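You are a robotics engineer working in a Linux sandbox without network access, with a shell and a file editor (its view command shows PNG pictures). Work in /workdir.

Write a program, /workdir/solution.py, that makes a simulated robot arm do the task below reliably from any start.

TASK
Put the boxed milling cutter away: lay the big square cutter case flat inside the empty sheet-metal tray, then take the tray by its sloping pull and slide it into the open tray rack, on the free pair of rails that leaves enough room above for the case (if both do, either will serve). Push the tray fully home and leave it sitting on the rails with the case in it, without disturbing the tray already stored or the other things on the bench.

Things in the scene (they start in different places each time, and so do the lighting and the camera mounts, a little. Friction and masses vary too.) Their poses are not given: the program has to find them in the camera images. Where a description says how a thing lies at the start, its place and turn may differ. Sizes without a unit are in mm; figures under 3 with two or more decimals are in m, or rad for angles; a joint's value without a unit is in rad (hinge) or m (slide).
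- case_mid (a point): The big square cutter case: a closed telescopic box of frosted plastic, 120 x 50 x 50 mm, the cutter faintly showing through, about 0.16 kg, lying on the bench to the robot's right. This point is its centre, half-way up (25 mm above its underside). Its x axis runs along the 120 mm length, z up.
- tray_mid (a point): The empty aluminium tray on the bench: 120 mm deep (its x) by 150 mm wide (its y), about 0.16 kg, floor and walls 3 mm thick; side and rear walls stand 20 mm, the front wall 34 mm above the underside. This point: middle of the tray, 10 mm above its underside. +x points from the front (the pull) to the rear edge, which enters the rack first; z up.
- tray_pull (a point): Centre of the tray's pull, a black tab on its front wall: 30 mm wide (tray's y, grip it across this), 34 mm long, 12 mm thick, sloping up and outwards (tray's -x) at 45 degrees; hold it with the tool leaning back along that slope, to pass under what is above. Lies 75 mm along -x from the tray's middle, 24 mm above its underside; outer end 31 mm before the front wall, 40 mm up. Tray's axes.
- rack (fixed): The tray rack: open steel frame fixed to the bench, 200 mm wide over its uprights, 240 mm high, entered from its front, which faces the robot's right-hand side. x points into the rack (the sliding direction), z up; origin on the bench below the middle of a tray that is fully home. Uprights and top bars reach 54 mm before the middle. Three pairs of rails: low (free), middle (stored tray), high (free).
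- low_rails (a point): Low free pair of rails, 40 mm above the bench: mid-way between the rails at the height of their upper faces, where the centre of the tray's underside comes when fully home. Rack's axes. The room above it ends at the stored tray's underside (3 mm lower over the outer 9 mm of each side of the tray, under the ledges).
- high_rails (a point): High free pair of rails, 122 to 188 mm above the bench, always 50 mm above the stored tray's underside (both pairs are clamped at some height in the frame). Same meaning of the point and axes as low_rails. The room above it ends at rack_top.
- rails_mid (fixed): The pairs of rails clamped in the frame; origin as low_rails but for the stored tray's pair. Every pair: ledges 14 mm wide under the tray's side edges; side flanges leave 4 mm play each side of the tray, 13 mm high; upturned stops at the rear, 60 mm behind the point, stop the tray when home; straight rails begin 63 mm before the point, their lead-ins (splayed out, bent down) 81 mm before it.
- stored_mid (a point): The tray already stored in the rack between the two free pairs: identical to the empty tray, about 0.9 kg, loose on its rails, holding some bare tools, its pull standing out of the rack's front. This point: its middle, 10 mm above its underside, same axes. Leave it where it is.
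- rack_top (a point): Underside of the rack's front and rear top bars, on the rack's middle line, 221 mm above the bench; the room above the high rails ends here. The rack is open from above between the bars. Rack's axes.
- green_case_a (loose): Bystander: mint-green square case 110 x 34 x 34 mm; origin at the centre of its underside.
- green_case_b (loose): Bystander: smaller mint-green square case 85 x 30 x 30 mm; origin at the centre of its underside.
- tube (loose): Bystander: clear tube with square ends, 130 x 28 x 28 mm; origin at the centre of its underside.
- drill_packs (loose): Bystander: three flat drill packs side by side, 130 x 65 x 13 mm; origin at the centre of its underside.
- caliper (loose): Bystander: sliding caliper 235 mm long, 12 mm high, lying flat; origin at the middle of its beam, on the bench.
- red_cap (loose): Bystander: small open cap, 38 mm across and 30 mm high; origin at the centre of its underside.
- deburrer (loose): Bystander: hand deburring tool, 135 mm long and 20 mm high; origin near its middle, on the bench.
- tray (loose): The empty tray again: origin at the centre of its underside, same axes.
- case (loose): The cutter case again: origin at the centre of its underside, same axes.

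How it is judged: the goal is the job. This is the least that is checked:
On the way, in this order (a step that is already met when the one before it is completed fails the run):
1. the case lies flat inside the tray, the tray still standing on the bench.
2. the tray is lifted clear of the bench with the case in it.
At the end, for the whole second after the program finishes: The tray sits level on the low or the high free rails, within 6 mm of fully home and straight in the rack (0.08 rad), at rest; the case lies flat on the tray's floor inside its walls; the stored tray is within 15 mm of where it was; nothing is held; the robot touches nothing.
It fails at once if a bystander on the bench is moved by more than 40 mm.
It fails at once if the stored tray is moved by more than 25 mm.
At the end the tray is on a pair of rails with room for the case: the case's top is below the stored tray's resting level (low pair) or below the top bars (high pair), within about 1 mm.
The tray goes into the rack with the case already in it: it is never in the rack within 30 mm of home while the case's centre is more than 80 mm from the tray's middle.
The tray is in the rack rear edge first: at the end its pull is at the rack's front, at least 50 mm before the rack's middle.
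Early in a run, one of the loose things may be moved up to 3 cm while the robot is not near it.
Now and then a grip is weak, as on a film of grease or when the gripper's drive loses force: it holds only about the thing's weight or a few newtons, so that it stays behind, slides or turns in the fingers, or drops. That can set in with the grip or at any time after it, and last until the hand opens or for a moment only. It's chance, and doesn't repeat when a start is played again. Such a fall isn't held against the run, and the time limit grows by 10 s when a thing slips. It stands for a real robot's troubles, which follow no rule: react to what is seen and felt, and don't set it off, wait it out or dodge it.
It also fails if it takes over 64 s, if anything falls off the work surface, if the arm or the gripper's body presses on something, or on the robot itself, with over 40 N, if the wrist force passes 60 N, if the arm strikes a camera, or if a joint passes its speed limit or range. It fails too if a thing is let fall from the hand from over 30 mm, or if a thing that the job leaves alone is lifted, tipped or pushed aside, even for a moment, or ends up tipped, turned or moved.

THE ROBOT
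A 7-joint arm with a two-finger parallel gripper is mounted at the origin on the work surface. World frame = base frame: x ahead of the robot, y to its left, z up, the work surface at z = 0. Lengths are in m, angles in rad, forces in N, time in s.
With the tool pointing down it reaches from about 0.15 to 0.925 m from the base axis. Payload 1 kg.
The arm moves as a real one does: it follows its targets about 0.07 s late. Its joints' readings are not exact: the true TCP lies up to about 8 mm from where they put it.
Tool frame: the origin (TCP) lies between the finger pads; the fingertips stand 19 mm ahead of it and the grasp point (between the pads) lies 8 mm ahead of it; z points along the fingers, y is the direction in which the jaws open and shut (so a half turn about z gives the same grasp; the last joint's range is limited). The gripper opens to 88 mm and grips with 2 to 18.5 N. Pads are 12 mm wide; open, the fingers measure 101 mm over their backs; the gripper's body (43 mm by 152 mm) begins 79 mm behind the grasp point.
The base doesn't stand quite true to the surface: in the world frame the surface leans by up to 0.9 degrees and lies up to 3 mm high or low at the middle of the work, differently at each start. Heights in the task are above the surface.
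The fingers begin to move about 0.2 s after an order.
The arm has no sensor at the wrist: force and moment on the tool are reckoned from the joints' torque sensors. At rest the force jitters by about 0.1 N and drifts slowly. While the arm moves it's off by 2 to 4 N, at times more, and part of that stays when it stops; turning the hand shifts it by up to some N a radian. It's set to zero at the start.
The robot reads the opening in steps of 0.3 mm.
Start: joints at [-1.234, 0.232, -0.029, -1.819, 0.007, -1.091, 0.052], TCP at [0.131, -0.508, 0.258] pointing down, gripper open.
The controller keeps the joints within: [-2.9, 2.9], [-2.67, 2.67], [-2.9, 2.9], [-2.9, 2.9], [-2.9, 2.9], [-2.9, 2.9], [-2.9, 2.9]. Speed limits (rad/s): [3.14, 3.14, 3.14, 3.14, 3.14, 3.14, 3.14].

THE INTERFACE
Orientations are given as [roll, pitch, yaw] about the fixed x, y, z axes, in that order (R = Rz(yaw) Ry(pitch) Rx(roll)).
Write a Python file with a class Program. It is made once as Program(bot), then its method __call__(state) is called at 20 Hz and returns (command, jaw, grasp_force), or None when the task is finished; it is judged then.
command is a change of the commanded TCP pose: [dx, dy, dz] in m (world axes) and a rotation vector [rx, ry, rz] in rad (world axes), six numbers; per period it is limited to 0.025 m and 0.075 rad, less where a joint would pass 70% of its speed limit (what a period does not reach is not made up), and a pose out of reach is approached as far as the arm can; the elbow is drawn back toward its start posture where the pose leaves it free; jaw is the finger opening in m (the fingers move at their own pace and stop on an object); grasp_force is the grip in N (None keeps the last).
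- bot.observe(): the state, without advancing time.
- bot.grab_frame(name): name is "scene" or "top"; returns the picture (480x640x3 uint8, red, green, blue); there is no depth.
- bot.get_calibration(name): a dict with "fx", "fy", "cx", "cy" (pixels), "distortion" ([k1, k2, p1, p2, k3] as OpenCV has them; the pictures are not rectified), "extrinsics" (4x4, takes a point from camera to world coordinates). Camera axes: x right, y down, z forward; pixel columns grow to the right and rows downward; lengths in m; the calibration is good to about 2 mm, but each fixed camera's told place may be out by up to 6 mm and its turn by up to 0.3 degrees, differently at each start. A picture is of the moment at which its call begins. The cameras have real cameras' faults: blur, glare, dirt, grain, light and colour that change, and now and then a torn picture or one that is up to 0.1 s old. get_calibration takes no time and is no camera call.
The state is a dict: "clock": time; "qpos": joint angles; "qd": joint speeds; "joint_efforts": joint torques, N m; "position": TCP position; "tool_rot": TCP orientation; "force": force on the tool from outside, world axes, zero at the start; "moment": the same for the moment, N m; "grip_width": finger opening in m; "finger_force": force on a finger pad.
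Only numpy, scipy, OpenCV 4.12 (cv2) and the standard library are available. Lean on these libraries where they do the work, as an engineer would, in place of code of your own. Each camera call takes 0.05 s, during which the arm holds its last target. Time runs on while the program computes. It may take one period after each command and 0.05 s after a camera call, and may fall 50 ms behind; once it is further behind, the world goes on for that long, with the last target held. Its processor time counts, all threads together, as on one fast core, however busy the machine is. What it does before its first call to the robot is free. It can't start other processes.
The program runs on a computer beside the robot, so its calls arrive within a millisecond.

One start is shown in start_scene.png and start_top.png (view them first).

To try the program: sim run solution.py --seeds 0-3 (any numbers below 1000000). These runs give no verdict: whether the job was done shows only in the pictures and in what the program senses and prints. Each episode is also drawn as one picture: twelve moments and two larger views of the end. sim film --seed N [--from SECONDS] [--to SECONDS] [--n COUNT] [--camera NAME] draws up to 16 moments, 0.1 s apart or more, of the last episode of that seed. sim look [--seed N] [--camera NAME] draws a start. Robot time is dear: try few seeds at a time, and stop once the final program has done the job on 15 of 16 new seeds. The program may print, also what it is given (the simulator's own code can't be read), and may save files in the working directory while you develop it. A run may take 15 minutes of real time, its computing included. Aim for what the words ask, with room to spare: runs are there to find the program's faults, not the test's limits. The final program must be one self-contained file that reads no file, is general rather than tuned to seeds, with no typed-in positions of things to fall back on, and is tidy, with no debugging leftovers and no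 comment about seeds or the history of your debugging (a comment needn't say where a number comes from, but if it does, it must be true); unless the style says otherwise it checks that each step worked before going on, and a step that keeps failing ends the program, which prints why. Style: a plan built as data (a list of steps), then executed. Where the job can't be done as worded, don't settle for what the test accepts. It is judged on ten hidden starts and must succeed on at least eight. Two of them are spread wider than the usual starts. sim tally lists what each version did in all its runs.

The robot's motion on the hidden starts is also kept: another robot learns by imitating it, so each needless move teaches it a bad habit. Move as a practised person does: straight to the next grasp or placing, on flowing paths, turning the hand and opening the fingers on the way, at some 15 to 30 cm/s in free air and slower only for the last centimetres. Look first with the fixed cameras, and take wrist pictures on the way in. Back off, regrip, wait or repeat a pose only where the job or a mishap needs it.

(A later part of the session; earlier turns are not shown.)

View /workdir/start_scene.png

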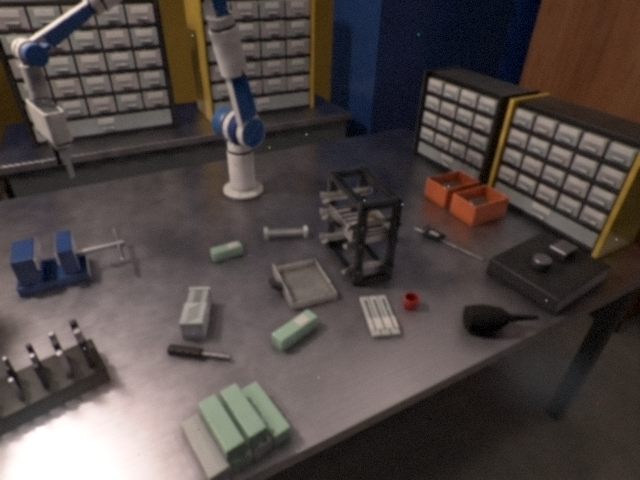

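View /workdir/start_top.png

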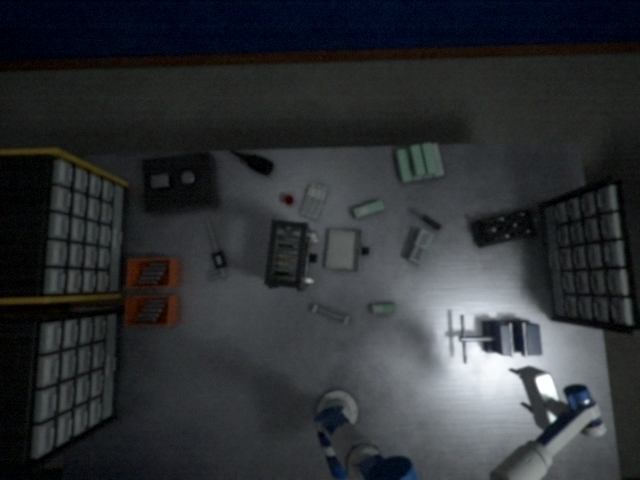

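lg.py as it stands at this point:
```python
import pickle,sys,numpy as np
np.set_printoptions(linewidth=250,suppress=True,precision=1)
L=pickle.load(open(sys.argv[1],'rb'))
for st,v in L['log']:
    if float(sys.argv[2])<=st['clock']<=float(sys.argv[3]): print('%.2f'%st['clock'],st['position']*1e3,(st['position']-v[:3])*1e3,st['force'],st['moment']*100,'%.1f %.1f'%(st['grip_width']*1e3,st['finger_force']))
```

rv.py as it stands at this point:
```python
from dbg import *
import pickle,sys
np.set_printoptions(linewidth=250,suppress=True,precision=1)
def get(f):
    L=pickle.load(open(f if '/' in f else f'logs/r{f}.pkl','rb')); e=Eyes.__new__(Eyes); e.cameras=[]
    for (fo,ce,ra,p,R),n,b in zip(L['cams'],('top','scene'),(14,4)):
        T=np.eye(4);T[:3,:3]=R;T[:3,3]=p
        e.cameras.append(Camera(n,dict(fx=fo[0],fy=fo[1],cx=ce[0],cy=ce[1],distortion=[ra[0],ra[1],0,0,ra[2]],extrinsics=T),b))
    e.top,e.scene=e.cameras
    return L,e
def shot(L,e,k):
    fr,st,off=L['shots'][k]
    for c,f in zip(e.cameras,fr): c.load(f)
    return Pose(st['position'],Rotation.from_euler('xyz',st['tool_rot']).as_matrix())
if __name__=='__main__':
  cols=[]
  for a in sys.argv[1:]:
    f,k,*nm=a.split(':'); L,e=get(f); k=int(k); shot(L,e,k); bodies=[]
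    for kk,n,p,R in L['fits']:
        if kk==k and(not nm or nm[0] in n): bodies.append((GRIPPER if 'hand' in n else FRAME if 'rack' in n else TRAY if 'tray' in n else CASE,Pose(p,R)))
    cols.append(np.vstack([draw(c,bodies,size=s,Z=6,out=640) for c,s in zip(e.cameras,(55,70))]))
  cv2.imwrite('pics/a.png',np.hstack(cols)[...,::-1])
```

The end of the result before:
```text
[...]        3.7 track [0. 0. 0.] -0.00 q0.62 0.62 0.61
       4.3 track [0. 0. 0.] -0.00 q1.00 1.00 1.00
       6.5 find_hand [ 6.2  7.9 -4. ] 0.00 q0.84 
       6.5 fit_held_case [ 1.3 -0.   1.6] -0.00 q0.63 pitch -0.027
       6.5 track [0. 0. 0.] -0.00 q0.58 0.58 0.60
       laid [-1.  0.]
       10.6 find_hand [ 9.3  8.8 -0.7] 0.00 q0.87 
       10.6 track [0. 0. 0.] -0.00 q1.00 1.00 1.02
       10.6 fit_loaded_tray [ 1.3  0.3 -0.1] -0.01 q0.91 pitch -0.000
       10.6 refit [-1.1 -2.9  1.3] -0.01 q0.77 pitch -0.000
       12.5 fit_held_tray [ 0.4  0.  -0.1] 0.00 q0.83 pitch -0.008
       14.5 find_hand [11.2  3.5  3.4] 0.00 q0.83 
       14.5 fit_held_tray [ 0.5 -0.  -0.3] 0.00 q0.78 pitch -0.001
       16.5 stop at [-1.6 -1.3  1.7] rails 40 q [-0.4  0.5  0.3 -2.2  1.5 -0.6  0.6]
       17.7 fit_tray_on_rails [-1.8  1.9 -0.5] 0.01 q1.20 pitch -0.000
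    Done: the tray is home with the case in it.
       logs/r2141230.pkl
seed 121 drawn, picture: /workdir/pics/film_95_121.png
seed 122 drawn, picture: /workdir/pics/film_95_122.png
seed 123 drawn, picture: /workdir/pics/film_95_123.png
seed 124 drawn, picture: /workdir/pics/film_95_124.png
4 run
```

```bash
cd /workdir && python3 lg.py logs/r2145600.pkl 14.9 17.5; echo; python3 lg.py logs/r2144575.pkl 15.8 18.7; echo; python3 lg.py logs/r2123713.pkl 12.5 13.8;  python3 rv.py 2144575:2 2144575:3:tra 2144575:4
```

```text
14.92 [ 536.  -236.5   32.1] [0.3 0.6 0.7] [ 0.5 -0.9  0.9] [-26.3   8.2  -0.8] 44.0 0.3
14.97 [ 535.9 -236.5   32.1] [0.3 0.6 0.7] [ 0.4 -0.8  0.9] [-27.5   9.   -1. ] 36.5 0.2
15.02 [ 535.9 -236.5   32.1] [0.3 0.6 0.7] [ 0.8 -0.8  0.6] [-29.1   4.3  -2.5] 29.7 18.8
15.07 [ 535.9 -236.5   32.1] [0.3 0.6 0.7] [ 1.  -0.6 -0. ] [-35.4   2.1  -5.7] 29.7 18.8
15.12 [ 535.8 -236.5   32.1] [0.1 0.6 0.1] [ 1.  -0.4 -0.9] [-43.5   4.5  -5.6] 29.7 18.8
15.17 [ 535.4 -236.5   32.5] [-0.3  0.7 -1.1] [ 1.  -0.4 -2.6] [-62.6  16.2  -6. ] 29.7 18.8
15.22 [ 534.7 -236.4   34.2] [-0.9  0.7 -2.1] [ 0.8  0.2 -4.1] [-80.5  38.5  -1.5] 29.7 18.8
15.27 [ 534.3 -236.5   37.2] [-1.3  0.7 -2.5] [ 1.   0.1 -4.2] [-75.5  34.2  -0.7] 29.7 18.8
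15.32 [ 534.3 -236.6   41.2] [-1.4  0.5 -2.4] [ 1.1 -0.  -3.8] [-77.2  31.8  -3.6] 29.7 18.8
15.37 [ 534.3 -236.6   45.9] [-1.4  0.6 -2.2] [ 1.  -0.8 -3.6] [-77.7  30.6  -1. ] 29.7 18.8
15.42 [ 534.3 -236.4   50.9] [-1.4  0.7 -1.9] [ 0.5  0.1 -3.5] [-71.3  36.   -1.4] 29.7 18.8
15.47 [ 534.2 -236.3   56. ] [-1.4  0.8 -1.7] [ 0.8 -0.2 -2.8] [-73.2  33.9  -1.2] 29.7 18.8
15.52 [ 534.4 -236.4   61.1] [-1.3  0.7 -1.4] [ 0.9  0.2 -2.9] [-69.8  33.6  -3.5] 29.7 18.8
15.57 [ 534.7 -236.6   66. ] [-1.   0.5 -1. ] [ 0.3 -0.5 -2.7] [-74.5  36.2  -0.8] 29.7 18.8
15.62 [ 534.9 -236.9   70.6] [-0.7  0.2 -0.7] [-0.3  0.5 -2.8] [-68.2  38.6   0.3] 29.7 18.8
15.67 [ 535.1 -237.1   74.6] [-0.5  0.1 -0.3] [-0.4  0.4 -2.6] [-67.6  40.5  -0.2] 29.7 18.8
15.72 [ 535.3 -237.2   77.9] [-0.4 -0.1 -0. ] [-0.3  0.7 -2.3] [-65.2  40.4  -1.1] 29.7 18.8
15.77 [ 535.4 -237.3   80.4] [-0.3 -0.1  0.3] [ 0.2  0.6 -1.9] [-63.4  36.5  -1.1] 29.7 18.8
15.82 [ 535.4 -237.3   81.9] [-0.2 -0.2  0.7] [ 0.3  0.7 -2. ] [-63.7  34.8  -1.9] 29.7 18.8
16.10 [ 535.4 -237.2   82.5] [-0.2 -0.1  1.1] [ 0.7  0.8 -2.1] [-67.   34.1  -2.8] 29.7 18.8
16.15 [ 535.4 -237.1   82.5] [ 1.4 -2.3  1.2] [ 1.1 -0.2 -1.9] [-71.4  32.1  -8.1] 29.7 18.8
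16.20 [ 534.5 -234.9   82.6] [ 2.4 -2.8  1.4] [ 1.2 -0.4 -2.2] [-80.3  31.3 -13.3] 29.7 19.2
16.25 [ 531.3 -231.1   82. ] [ 1.7 -2.7  0.9] [-0.5 -0.8 -2.3] [-85.6  47.5  -3.7] 29.7 19.7
16.30 [ 527.4 -226.4   81.5] [ 1.  -2.4  0.7] [ 0.1 -0.5 -2.7] [-82.6  43.6  -2.1] 29.7 19.5
16.35 [ 523.5 -221.4   81.3] [ 0.8 -2.5  0.6] [ 0.9 -0.5 -2.8] [-80.   36.   -3.4] 29.7 19.5
16.40 [ 519.4 -215.9   81.2] [ 0.8 -2.7  0.8] [ 0.8  0.1 -2.5] [-72.2  32.6  -4.5] 29.7 19.5
16.45 [ 515.1 -210.    81.1] [ 0.8 -3.1  0.9] [ 1.  -0.1 -2.1] [-77.4  33.9  -4.1] 29.7 19.4
16.50 [ 510.5 -203.6   81. ] [ 0.9 -3.3  1. ] [ 1.3 -0.1 -3. ] [-76.3  30.8  -4.1] 29.7 19.4
16.55 [ 505.9 -196.7   80.9] [ 1.2 -3.2  1.2] [ 3.4  2.6 -7.1] [-50.5   7.4  -6.9] 29.7 18.9
16.60 [ 501.4 -189.2   80.9] [ 1.6 -2.8  1.5] [ 1.5 -1.3 -2.7] [-65.8   4.7  -9.3] 29.7 18.5
16.65 [ 496.6 -182.3   80.9] [ 1.8 -3.   1.7] [ 0.3 -1.1 -2.3] [-63.2  10.7  -6.4] 29.7 18.5
16.70 [ 491.6 -175.4   80.7] [ 1.9 -3.2  1.8] [ 0.6 -0.4 -2.9] [-58.    7.5  -7.4] 29.7 18.5
16.75 [ 486.7 -168.4   80.5] [ 1.9 -3.2  1.9] [ 0.8  0.7 -2.1] [-46.1   4.   -9. ] 29.7 18.5
16.80 [ 481.9 -161.6   80.3] [ 1.8 -3.   2. ] [ 1.   0.3 -1.7] [-44.9   0.6  -7.2] 29.7 18.5
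16.85 [ 477.4 -155.1   80.1] [ 1.8 -2.9  2. ] [ 1.4  1.  -1.9] [-39.4  -4.3  -8.5] 29.7 18.5
16.90 [ 473.1 -149.    79.9] [ 1.7 -2.6  2.1] [ 1.7  1.2 -1.5] [-36.5  -7.9  -9. ] 29.7 18.5
16.95 [ 469.6 -143.5   79.8] [ 1.9 -2.5  2.2] [ 2.8  0.5 -0.9] [-28.  -18.8 -28.4] 29.7 18.5
17.00 [ 466.2 -138.8   79.6] [ 1.8 -2.4  2.1] [ 1.9  0.6 -1.2] [-30.  -15.6 -19.1] 29.7 18.5
17.05 [ 463.2 -134.4   79.3] [ 1.5 -1.9  2. ] [ 1.6  1.1 -2. ] [-23.8 -16.8 -18.7] 29.7 18.5
17.10 [ 460.8 -130.7   79. ] [ 1.2 -1.2  1.9] [ 0.9  1.  -1.4] [-20.8 -14.8 -16.5] 29.7 18.5
17.15 [ 459.2 -127.8   78.9] [ 1.1 -0.3  1.8] [ 0.6  1.6 -1.2] [-15.  -12.8 -16. ] 29.7 18.5
17.20 [ 458.4 -126.    78.8] [0.9 0.6 1.8] [ 0.5  1.8 -1. ] [-11.6 -12.7 -14.1] 29.7 18.5
17.25 [ 458.2 -125.5   78.7] [0.8 1.  1.7] [ 0.3  1.7 -0.7] [ -6.5 -10.5 -14.3] 29.7 18.5

15.83 [ 598.4 -190.5   28. ] [-0.   1.  -0.5] [ 0.5 -3.8 -1. ] [-13.5  -1.5  28.4] 36.5 0.3
15.88 [ 598.4 -190.4   28. ] [-0.1  1.  -0.5] [-0.5 -3.1 -0.9] [-9.2 -4.4 47.8] 30.0 18.3
15.93 [ 598.3 -190.4   28. ] [-0.2  1.1 -0.5] [ 0.4 -3.5 -1.1] [-13.7 -16.2  34. ] 30.0 18.4
15.98 [ 598.2 -190.3   28.1] [-0.3  1.1 -1.1] [ 0.7 -3.5 -2.7] [-24.9 -10.8  32.8] 30.0 18.4
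16.03 [ 597.7 -190.4   28.7] [-0.7  1.  -2.1] [ 0.3 -3.2 -3.7] [-33.1  -0.1  34.8] 30.0 18.4
16.08 [ 597.1 -190.4   30.4] [-1.3  1.  -3. ] [ 0.5 -3.3 -4.9] [-46.3  26.9  34.7] 30.0 18.4
16.13 [ 596.7 -190.5   33.4] [-1.8  0.9 -3.4] [ 0.2 -2.4 -5.4] [-51.6  19.1  26.5] 30.0 18.4
16.18 [ 596.7 -190.6   37.4] [-1.7  0.8 -3.4] [ 0.6 -1.9 -6.8] [-58.5   7.4  24. ] 30.0 18.4
16.23 [ 596.9 -190.8   42. ] [-1.6  0.6 -3.2] [ 1.  -1.5 -7. ] [-70.3  17.9  17.6] 30.0 18.5
16.28 [ 597.2 -190.9   47.2] [-1.3  0.5 -2.8] [ 1.4 -1.  -6.6] [-63.5  10.3   9.4] 30.0 18.5
16.33 [ 597.4 -191.    52.4] [-1.1  0.4 -2.4] [ 0.6 -0.8 -5.4] [-60.9  18.4  10.6] 30.0 18.5
16.38 [ 597.6 -191.    57.5] [-0.9  0.4 -2. ] [ 1.1 -1.  -4.5] [-59.   32.3  11.2] 30.0 18.5
16.43 [ 597.7 -191.1   62.4] [-0.8  0.4 -1.7] [ 0.3 -1.4 -4.1] [-56.5  33.2  16. ] 30.0 18.5
16.48 [ 597.7 -191.1   66.9] [-0.7  0.3 -1.5] [ 0.3 -1.9 -4.8] [-55.6  24.6  21.9] 30.0 18.5
16.53 [ 597.8 -191.1   70.8] [-0.7  0.4 -1.3] [ 0.3 -1.8 -4.9] [-55.9  22.   19.6] 30.0 18.5
16.58 [ 597.8 -191.1   74. ] [-0.7  0.4 -1. ] [ 0.  -1.5 -4.6] [-56.5  25.   20.8] 30.0 18.5
16.63 [ 597.8 -191.1   76.5] [-0.7  0.4 -0.7] [ 0.4 -2.3 -4. ] [-53.1  32.8  26.3] 30.0 18.5
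16.68 [ 597.8 -191.1   78. ] [-0.6  0.4 -0.4] [ 0.5 -2.1 -4.1] [-51.7  30.5  24.6] 30.0 18.5
16.98 [ 597.7 -190.7   78.5] [-0.8  0.7 -0. ] [-0.1 -2.5 -4.9] [-68.4  58.6  33.4] 30.0 19.3
17.02 [ 597.6 -190.8   78.3] [-0.5 -2.2 -0.2] [ 0.2 -3.6 -4.4] [-74.3  55.1  27.7] 29.7 19.4
17.07 [ 597.3 -188.6   78.1] [-0.5 -3.5 -0.4] [ 0.6 -3.6 -3.5] [-58.9  44.4  28. ] 29.7 19.4
17.12 [ 596.6 -184.    77.9] [-0.6 -3.5 -0.5] [ 0.3 -4.2 -3.7] [-53.4  38.6  40.6] 29.7 19.4
17.18 [ 596.  -177.9   77.9] [-0.6 -3.2 -0.6] [ 0.6 -4.  -2.8] [-53.1  51.5  39.7] 29.7 19.4
17.23 [ 595.3 -171.    77.9] [-0.6 -3.  -0.5] [ 1.5 -4.1 -2.2] [-52.5  61.9  38.3] 29.7 19.4
17.27 [ 594.5 -163.3   77.9] [-0.5 -2.9 -0.4] [ 1.9 -3.8 -2.5] [-54.8  60.   36.2] 29.7 19.4
17.32 [ 593.7 -154.7   78. ] [-0.4 -2.9 -0.4] [ 0.9 -3.2 -2.5] [-57.1  57.4  29.8] 29.7 19.4
17.38 [ 592.9 -145.    78.1] [-0.1 -2.4 -0.2] [ 0.3 -4.4 -2.8] [-60.8  54.2  43.6] 29.7 19.0
17.43 [ 591.8 -135.2   78.1] [-0.2 -2.4 -0.2] [ 0.7 -4.9 -2.9] [-52.7  48.3  57.3] 29.7 19.0
17.48 [ 590.7 -124.9   78. ] [-0.2 -2.6 -0.2] [ 0.4 -4.4 -4.1] [-56.3  32.8  49.8] 29.7 19.0
17.52 [ 589.5 -114.2   78. ] [-0.2 -2.6 -0.2] [ 0.3 -2.6 -2.7] [-58.1  40.9  27.9] 29.7 19.0
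17.57 [ 588.3 -103.2   78. ] [-0.1 -2.9 -0.1] [ 1.1 -3.7 -2.8] [-56.1  40.6  32.6] 29.7 19.0
17.62 [587.2 -91.8  78.1] [ 0.  -2.9  0. ] [ 1.6 -3.9 -3.5] [-52.9  30.   40.2] 29.7 19.0
17.68 [586.  -80.1  78.1] [ 0.1 -2.8  0.1] [ 2.7 -3.  -2.5] [-52.   43.1  33.4] 29.7 19.0
17.73 [584.7 -68.3  78.1] [ 0.1 -2.7  0.1] [ 2.3 -3.1 -2.3] [-48.5  38.8  33.2] 29.7 19.0
17.77 [583.4 -56.5  78.1] [ 0.1 -2.5  0.1] [ 1.5 -2.5 -2.7] [-46.8  28.4  26.1] 29.7 19.0
17.82 [582.3 -45.4  78. ] [ 0.2 -2.9  0.2] [ 2.  -2.9 -2.4] [-42.   28.9  26.2] 29.7 19.0
17.88 [581. -34.  78.] [ 0.2 -2.7  0.2] [ 1.2 -3.6 -2.5] [-37.1  19.5  31.8] 29.7 19.0
17.93 [579.8 -22.7  78. ] [ 0.2 -2.4  0.2] [ 1.  -3.7 -1.2] [-33.4  29.5  34.7] 29.7 19.0
17.98 [578.5 -11.8  77.9] [ 0.1 -2.1  0.2] [ 1.2 -3.3 -0.1] [-32.2  41.8  33.6] 29.7 19.0
18.02 [577.4  -1.5  77.9] [ 0.1 -1.8  0.2] [ 2.5 -4.5 -0.2] [-21.1  40.1  48.9] 29.7 19.0
18.07 [576.3   8.1  77.9] [ 0.1 -1.6  0.2] [ 0.7 -4.2 -1. ] [-16.9  23.2  43.8] 29.7 19.0
18.12 [575.4  17.1  77.8] [ 0.  -1.4  0.2] [ 1.  -3.8 -0.7] [-13.1  23.5  39.1] 29.7 19.1
18.18 [574.5  25.2  77.8] [ 0.  -1.2  0.2] [ 1.8 -3.5 -1. ] [-9.2 19.3 38.7] 29.7 19.1
18.23 [573.6  32.5  77.7] [-0.  -0.9  0.2] [ 2.2 -3.9 -1.4] [-4.2 14.6 46.9] 29.7 19.1
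18.27 [572.9  38.8  77.7] [-0.1 -0.7  0.2] [ 2.4 -2.8 -1.2] [-2.9 15.5 33.7] 29.7 19.1
18.32 [572.4  44.1  77.7] [-0.1 -0.4  0.2] [ 2.5 -3.3 -0.6] [ 2.2 20.6 41.5] 29.7 19.1
18.38 [571.9  48.2  77.6] [-0.2 -0.1  0.2] [ 2.9 -3.4 -0.8] [ 3.5 17.7 40.7] 29.7 19.1
18.43 [571.6  51.1  77.6] [-0.2  0.3  0.1] [ 3.2 -4.1 -0.6] [ 7.5 18.7 52.3] 29.7 19.1
18.48 [571.4  52.9  77.6] [-0.3  0.9  0.2] [ 2.8 -4.1 -0.4] [ 7.5 20.4 48.3] 29.7 19.1
18.52 [571.3  53.9  77.6] [-0.3  1.8  0.2] [ 2.5 -4.6 -0.6] [10.8 18.7 54.2] 29.7 19.1

12.50 [ 510.8 -152.3   25.7] [-0.2 -0.1  0.2] [ 0.8 -2.   1.9] [-8.   4.8 -6.4] 48.1 0.2
12.55 [ 510.7 -152.4   25.5] [-0.3 -0.1  0. ] [ 0.5 -1.7  1.3] [-10.2   2.9  -7. ] 44.0 0.1
12.60 [ 510.2 -152.2   25.4] [-0.7  0.  -0.1] [-0.4 -1.6  1.7] [-2.2 10.6  0.4] 36.5 0.4
12.65 [ 510.2 -152.1   25.3] [-0.8  0.2 -0.2] [ 0.7 -1.5  1.5] [ 10.6  19.9 -12.7] 30.6 18.0
12.70 [ 510.3 -152.    25.3] [-0.7  0.2 -0.2] [ 0.5 -1.4  1.9] [12.6 25.8 -3.1] 30.6 18.0
12.75 [ 510.3 -152.1   25.4] [-0.7  0.2 -0.7] [ 0.7 -1.1 -0.6] [-15.   20.   -8.6] 30.6 18.0
12.80 [ 510.2 -152.1   26.3] [-0.8  0.1 -1.5] [ 0.7 -0.9 -1.8] [-32.4  14.8  -3.5] 30.6 18.0
12.85 [ 510.1 -152.3   28.3] [-0.9 -0.1 -2.1] [ 0.8 -1.2 -3. ] [-52.   12.9  -0.3] 30.6 18.1
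12.90 [ 510.1 -152.5   31.6] [-0.9 -0.2 -2.2] [ 0.9 -0.9 -3.8] [-56.   18.6  -2.1] 30.6 18.1
12.95 [ 510.  -152.5   35.6] [-1.  -0.3 -2.1] [ 1.  -1.8 -4.3] [-47.9  21.2  -8.6] 30.3 18.1
13.00 [ 509.9 -152.5   40.2] [-1.1 -0.3 -2. ] [ 0.3 -1.7 -5. ] [-48.3  17.7 -11.4] 30.0 18.3
13.05 [ 509.8 -152.4   45. ] [-1.2 -0.2 -1.9] [ 0.7 -1.3 -4.5] [-57.9  18.5 -10.8] 30.0 18.4
13.10 [ 509.6 -152.5   49.9] [-1.4 -0.2 -1.9] [ 0.5 -1.1 -4.7] [-77.6  16.5  -6.8] 30.0 18.5
13.15 [ 509.6 -152.4   55. ] [-1.3 -0.2 -1.6] [-0.1 -0.9 -4.2] [-62.9  12.8  -7.7] 30.0 18.5
13.20 [ 509.9 -152.5   59.8] [-1.1 -0.3 -1.3] [-0.1 -1.4 -4.7] [-59.   13.5 -10.7] 30.0 18.5
13.25 [ 510.2 -152.6   64.3] [-0.8 -0.4 -1. ] [-0.4 -2.4 -4.9] [-46.7  11.9 -19.6] 30.0 18.5
13.30 [ 510.3 -152.7   68.3] [-0.6 -0.5 -0.7] [-0.7 -1.7 -4.8] [-54.6   7.8 -14.2] 30.0 18.5
13.35 [ 510.5 -152.8   71.6] [-0.5 -0.5 -0.4] [-1.1 -1.6 -4.5] [-54.5   0.4 -15.1] 30.0 18.5
13.40 [ 510.6 -152.8   74.1] [-0.4 -0.6 -0.1] [-1.  -1.  -4.3] [-62.1  -0.2 -10.7] 30.0 18.5
13.45 [ 510.6 -152.8   75.6] [-0.4 -0.6  0.2] [-0.3 -1.  -4.3] [-61.4  10.7  -8. ] 30.0 18.5
13.72 [ 510.7 -152.8   76.2] [-0.3 -0.6  0.7] [-0.4 -1.3 -4.9] [-62.4  12.7 -10.6] 30.0 18.5
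13.78 [ 510.8 -152.5   76.3] [ 0.5 -2.7 -0.5] [-0.6 -2.1 -5. ] [-70.2   9.8  -9. ] 30.0 18.5
```

```bash
cd /workdir && cat devrun.py - > g1.py <<'E'
FORCE=[18.5]
def FAULT(s,j,st,r): return (r[0],r[1],FORCE[0])
def trials(j):
    global PULL_GRIP
    base=PULL_GRIP.copy(); arm=j.arm
    for dx,dz in ((-3,0),(0,0),(2.5,0),(2.5,-2.5),(2.5,2.5),(0,0)):
        PULL_GRIP=base+np.array([dx,0,dz])*MM
        yield from j.reach_for_pull(); yield from j.grip_pull()
        arm.by(np.r_[24*MM*UP,0,TRAY_SAG],accel=0.5); yield from j.finish(); yield from j.wait(.1)
        out=[]
        for f in np.arange(18.5,7,-.25):
            FORCE[0]=f; yield
            s=arm.state; out.append((s['finger_force']-f, s['moment']@j.tray.R[:,1]))
        o=np.array(out); print('V',dx,dz,'%.1f'%arm.state['clock']); print('V  ex',(o[::2,0]*10).round().astype(int)); print('V  M ',((o[:46,1].reshape(-1,2).mean(1)-o[:4,1].mean())*100).round().astype(int))
        FORCE[0]=3; arm.by(np.r_[-22*MM*UP,0,-TRAY_SAG],accel=0.5); yield from j.finish(); FORCE[0]=18.5
        yield from j.open_to(.048); arm.to(j.at_pull(PULL_STANDOFF)); yield from j.finish()
PLAN[5:]=[Step('t',trials,always)]
E
sim run g1.py --seeds 122,123 | grep -E "V|seed|s, "
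```

```text
seed 122: ran (68.81 s, 3.81 s of it while the program computed)
    V -3 0 14.3
    V  ex [ 0  0  0  0  0  0  0  0  3 12 13 13 13 13 13 13 13 13 13 13 13 13 12]
    V  M  [  0   0   0  -2  -1  -2  -3  -7  -4  -2  -3  -3  -5  -4 -12  -9 -10 -12 -15 -17 -20 -29 -36]
    16.0 s, t: the case does not lie well in the tray
    V -3 0 29.5
    V  ex [0 0 0 0 0 0 0 0 7 7 7 7 7 7 7 7 7 7 7 6 6 7 7]
    V  M  [ -1   1   1   1   1   1  -1  -1  -8  -9  -9  -8  -9 -10 -11 -13 -15 -19 -25 -30 -32 -34 -36]
    31.2 s, t: the case does not lie well in the tray
    V -3 0 44.7
    V  ex [ 4  4  5  5  5  5  5  5  9 11 11 12 12 12 12 12 12 12 12 12 12 13 13]
    V  M  [  0   0  -1  -3  -2  -3  -3  -4  -5 -15 -10 -12 -12 -12 -12 -12 -13 -14 -15 -16 -17 -18 -19]
    V 0 0 50.4
    V  ex [ 4  4  4  4  4  4  4  4  5 11 12 12 12 12 13 13 13 13 13 13 13 13 13]
    V  M  [  1  -1   0  -1   0   0   0   0   0   3  -1  -1  -1   0  -4  -6 -17 -19 -19 -21 -21 -23 -26]
    52.2 s, t: the case does not lie well in the tray
    V -3 0 65.6
    V  ex [0 0 0 0 0 0 0 0 0 8 8 8 8 8 8 8 8 8 8 8 7 7 7]
    V  M  [  0   0   1   1   0   0   1  -1  -5 -15 -10 -11 -14 -13 -15 -13 -14 -17 -19 -27 -30 -31 -34]
    67.3 s, t: the case does not lie well in the tray
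seed 123: ran (46.45 s, 2.45 s of it while the program computed)
    V -3 0 15.1
    V  ex [0 0 0 0 0 0 0 0 0 0 0 0 0 0 0 0 0 0 0 0 0 0 0]
    V  M  [  0   0   1   2   2   2   2   1   2   1   1   1  -5 -10 -14 -14 -14 -16 -17 -18 -20 -20 -20]
    V 0 0 20.8
    V  ex [ 0  0  0  0  0  0  0  0  0  0  0  1  1  7 10 11 11 11 11 11 11 11 11]
    V  M  [ 1 -1  0  0  0  0  0  2 -1 -1  0  0 -4  0  2 -1 -1 -1  0 -7 -5 -6 -6]
    V 2.5 0 26.5
    V  ex [ 1  1  1  2  2  1  1  1  1  1  1  3  6  6  6  6  6 10 12 12 12 12 12]
    V  M  [  0   0  -1   0   0  -1   0  -1  -1  -1  -2   1   0  -1   1   1   0  -3 -11 -10 -13 -15 -15]
    V 2.5 -2.5 32.2
    V  ex [ 2  2  2  2  2  2  2  2  2  2  3  3  3  3  7 12 13 13 13 13 12 12 12]
    V  M  [  0   0   0  -1  -3   0   0   0  -2   0   1   1   1  -1   1   2   1   0   0  -2 -12 -12 -14]
    V 2.5 2.5 38.0
    V  ex [ 1  1  1  1  1  1  1  1  1  1  2  2  8 10 10 10 10 11 10 10 10 11 11]
    V  M  [  1  -1  -1  -1   0   0   2   2   3   2   3   1   4   3   2   1   1  -1 -10  -9 -10 -12 -12]
    V 0 0 43.8
    V  ex [ 1  1  1  1  1  1  1  1  1  1  1  3  5  5  5  5  5 10 12 12 12 12 12]
    V  M  [  0   0   1   0   1   2   3   5   4   4   4   7   6   5   6   5   2   2  -7  -6  -7 -10  -9]
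seed 122 drawn, picture: /workdir/pics/film_97_122.png
seed 123 drawn, picture: /workdir/pics/film_97_123.png
```

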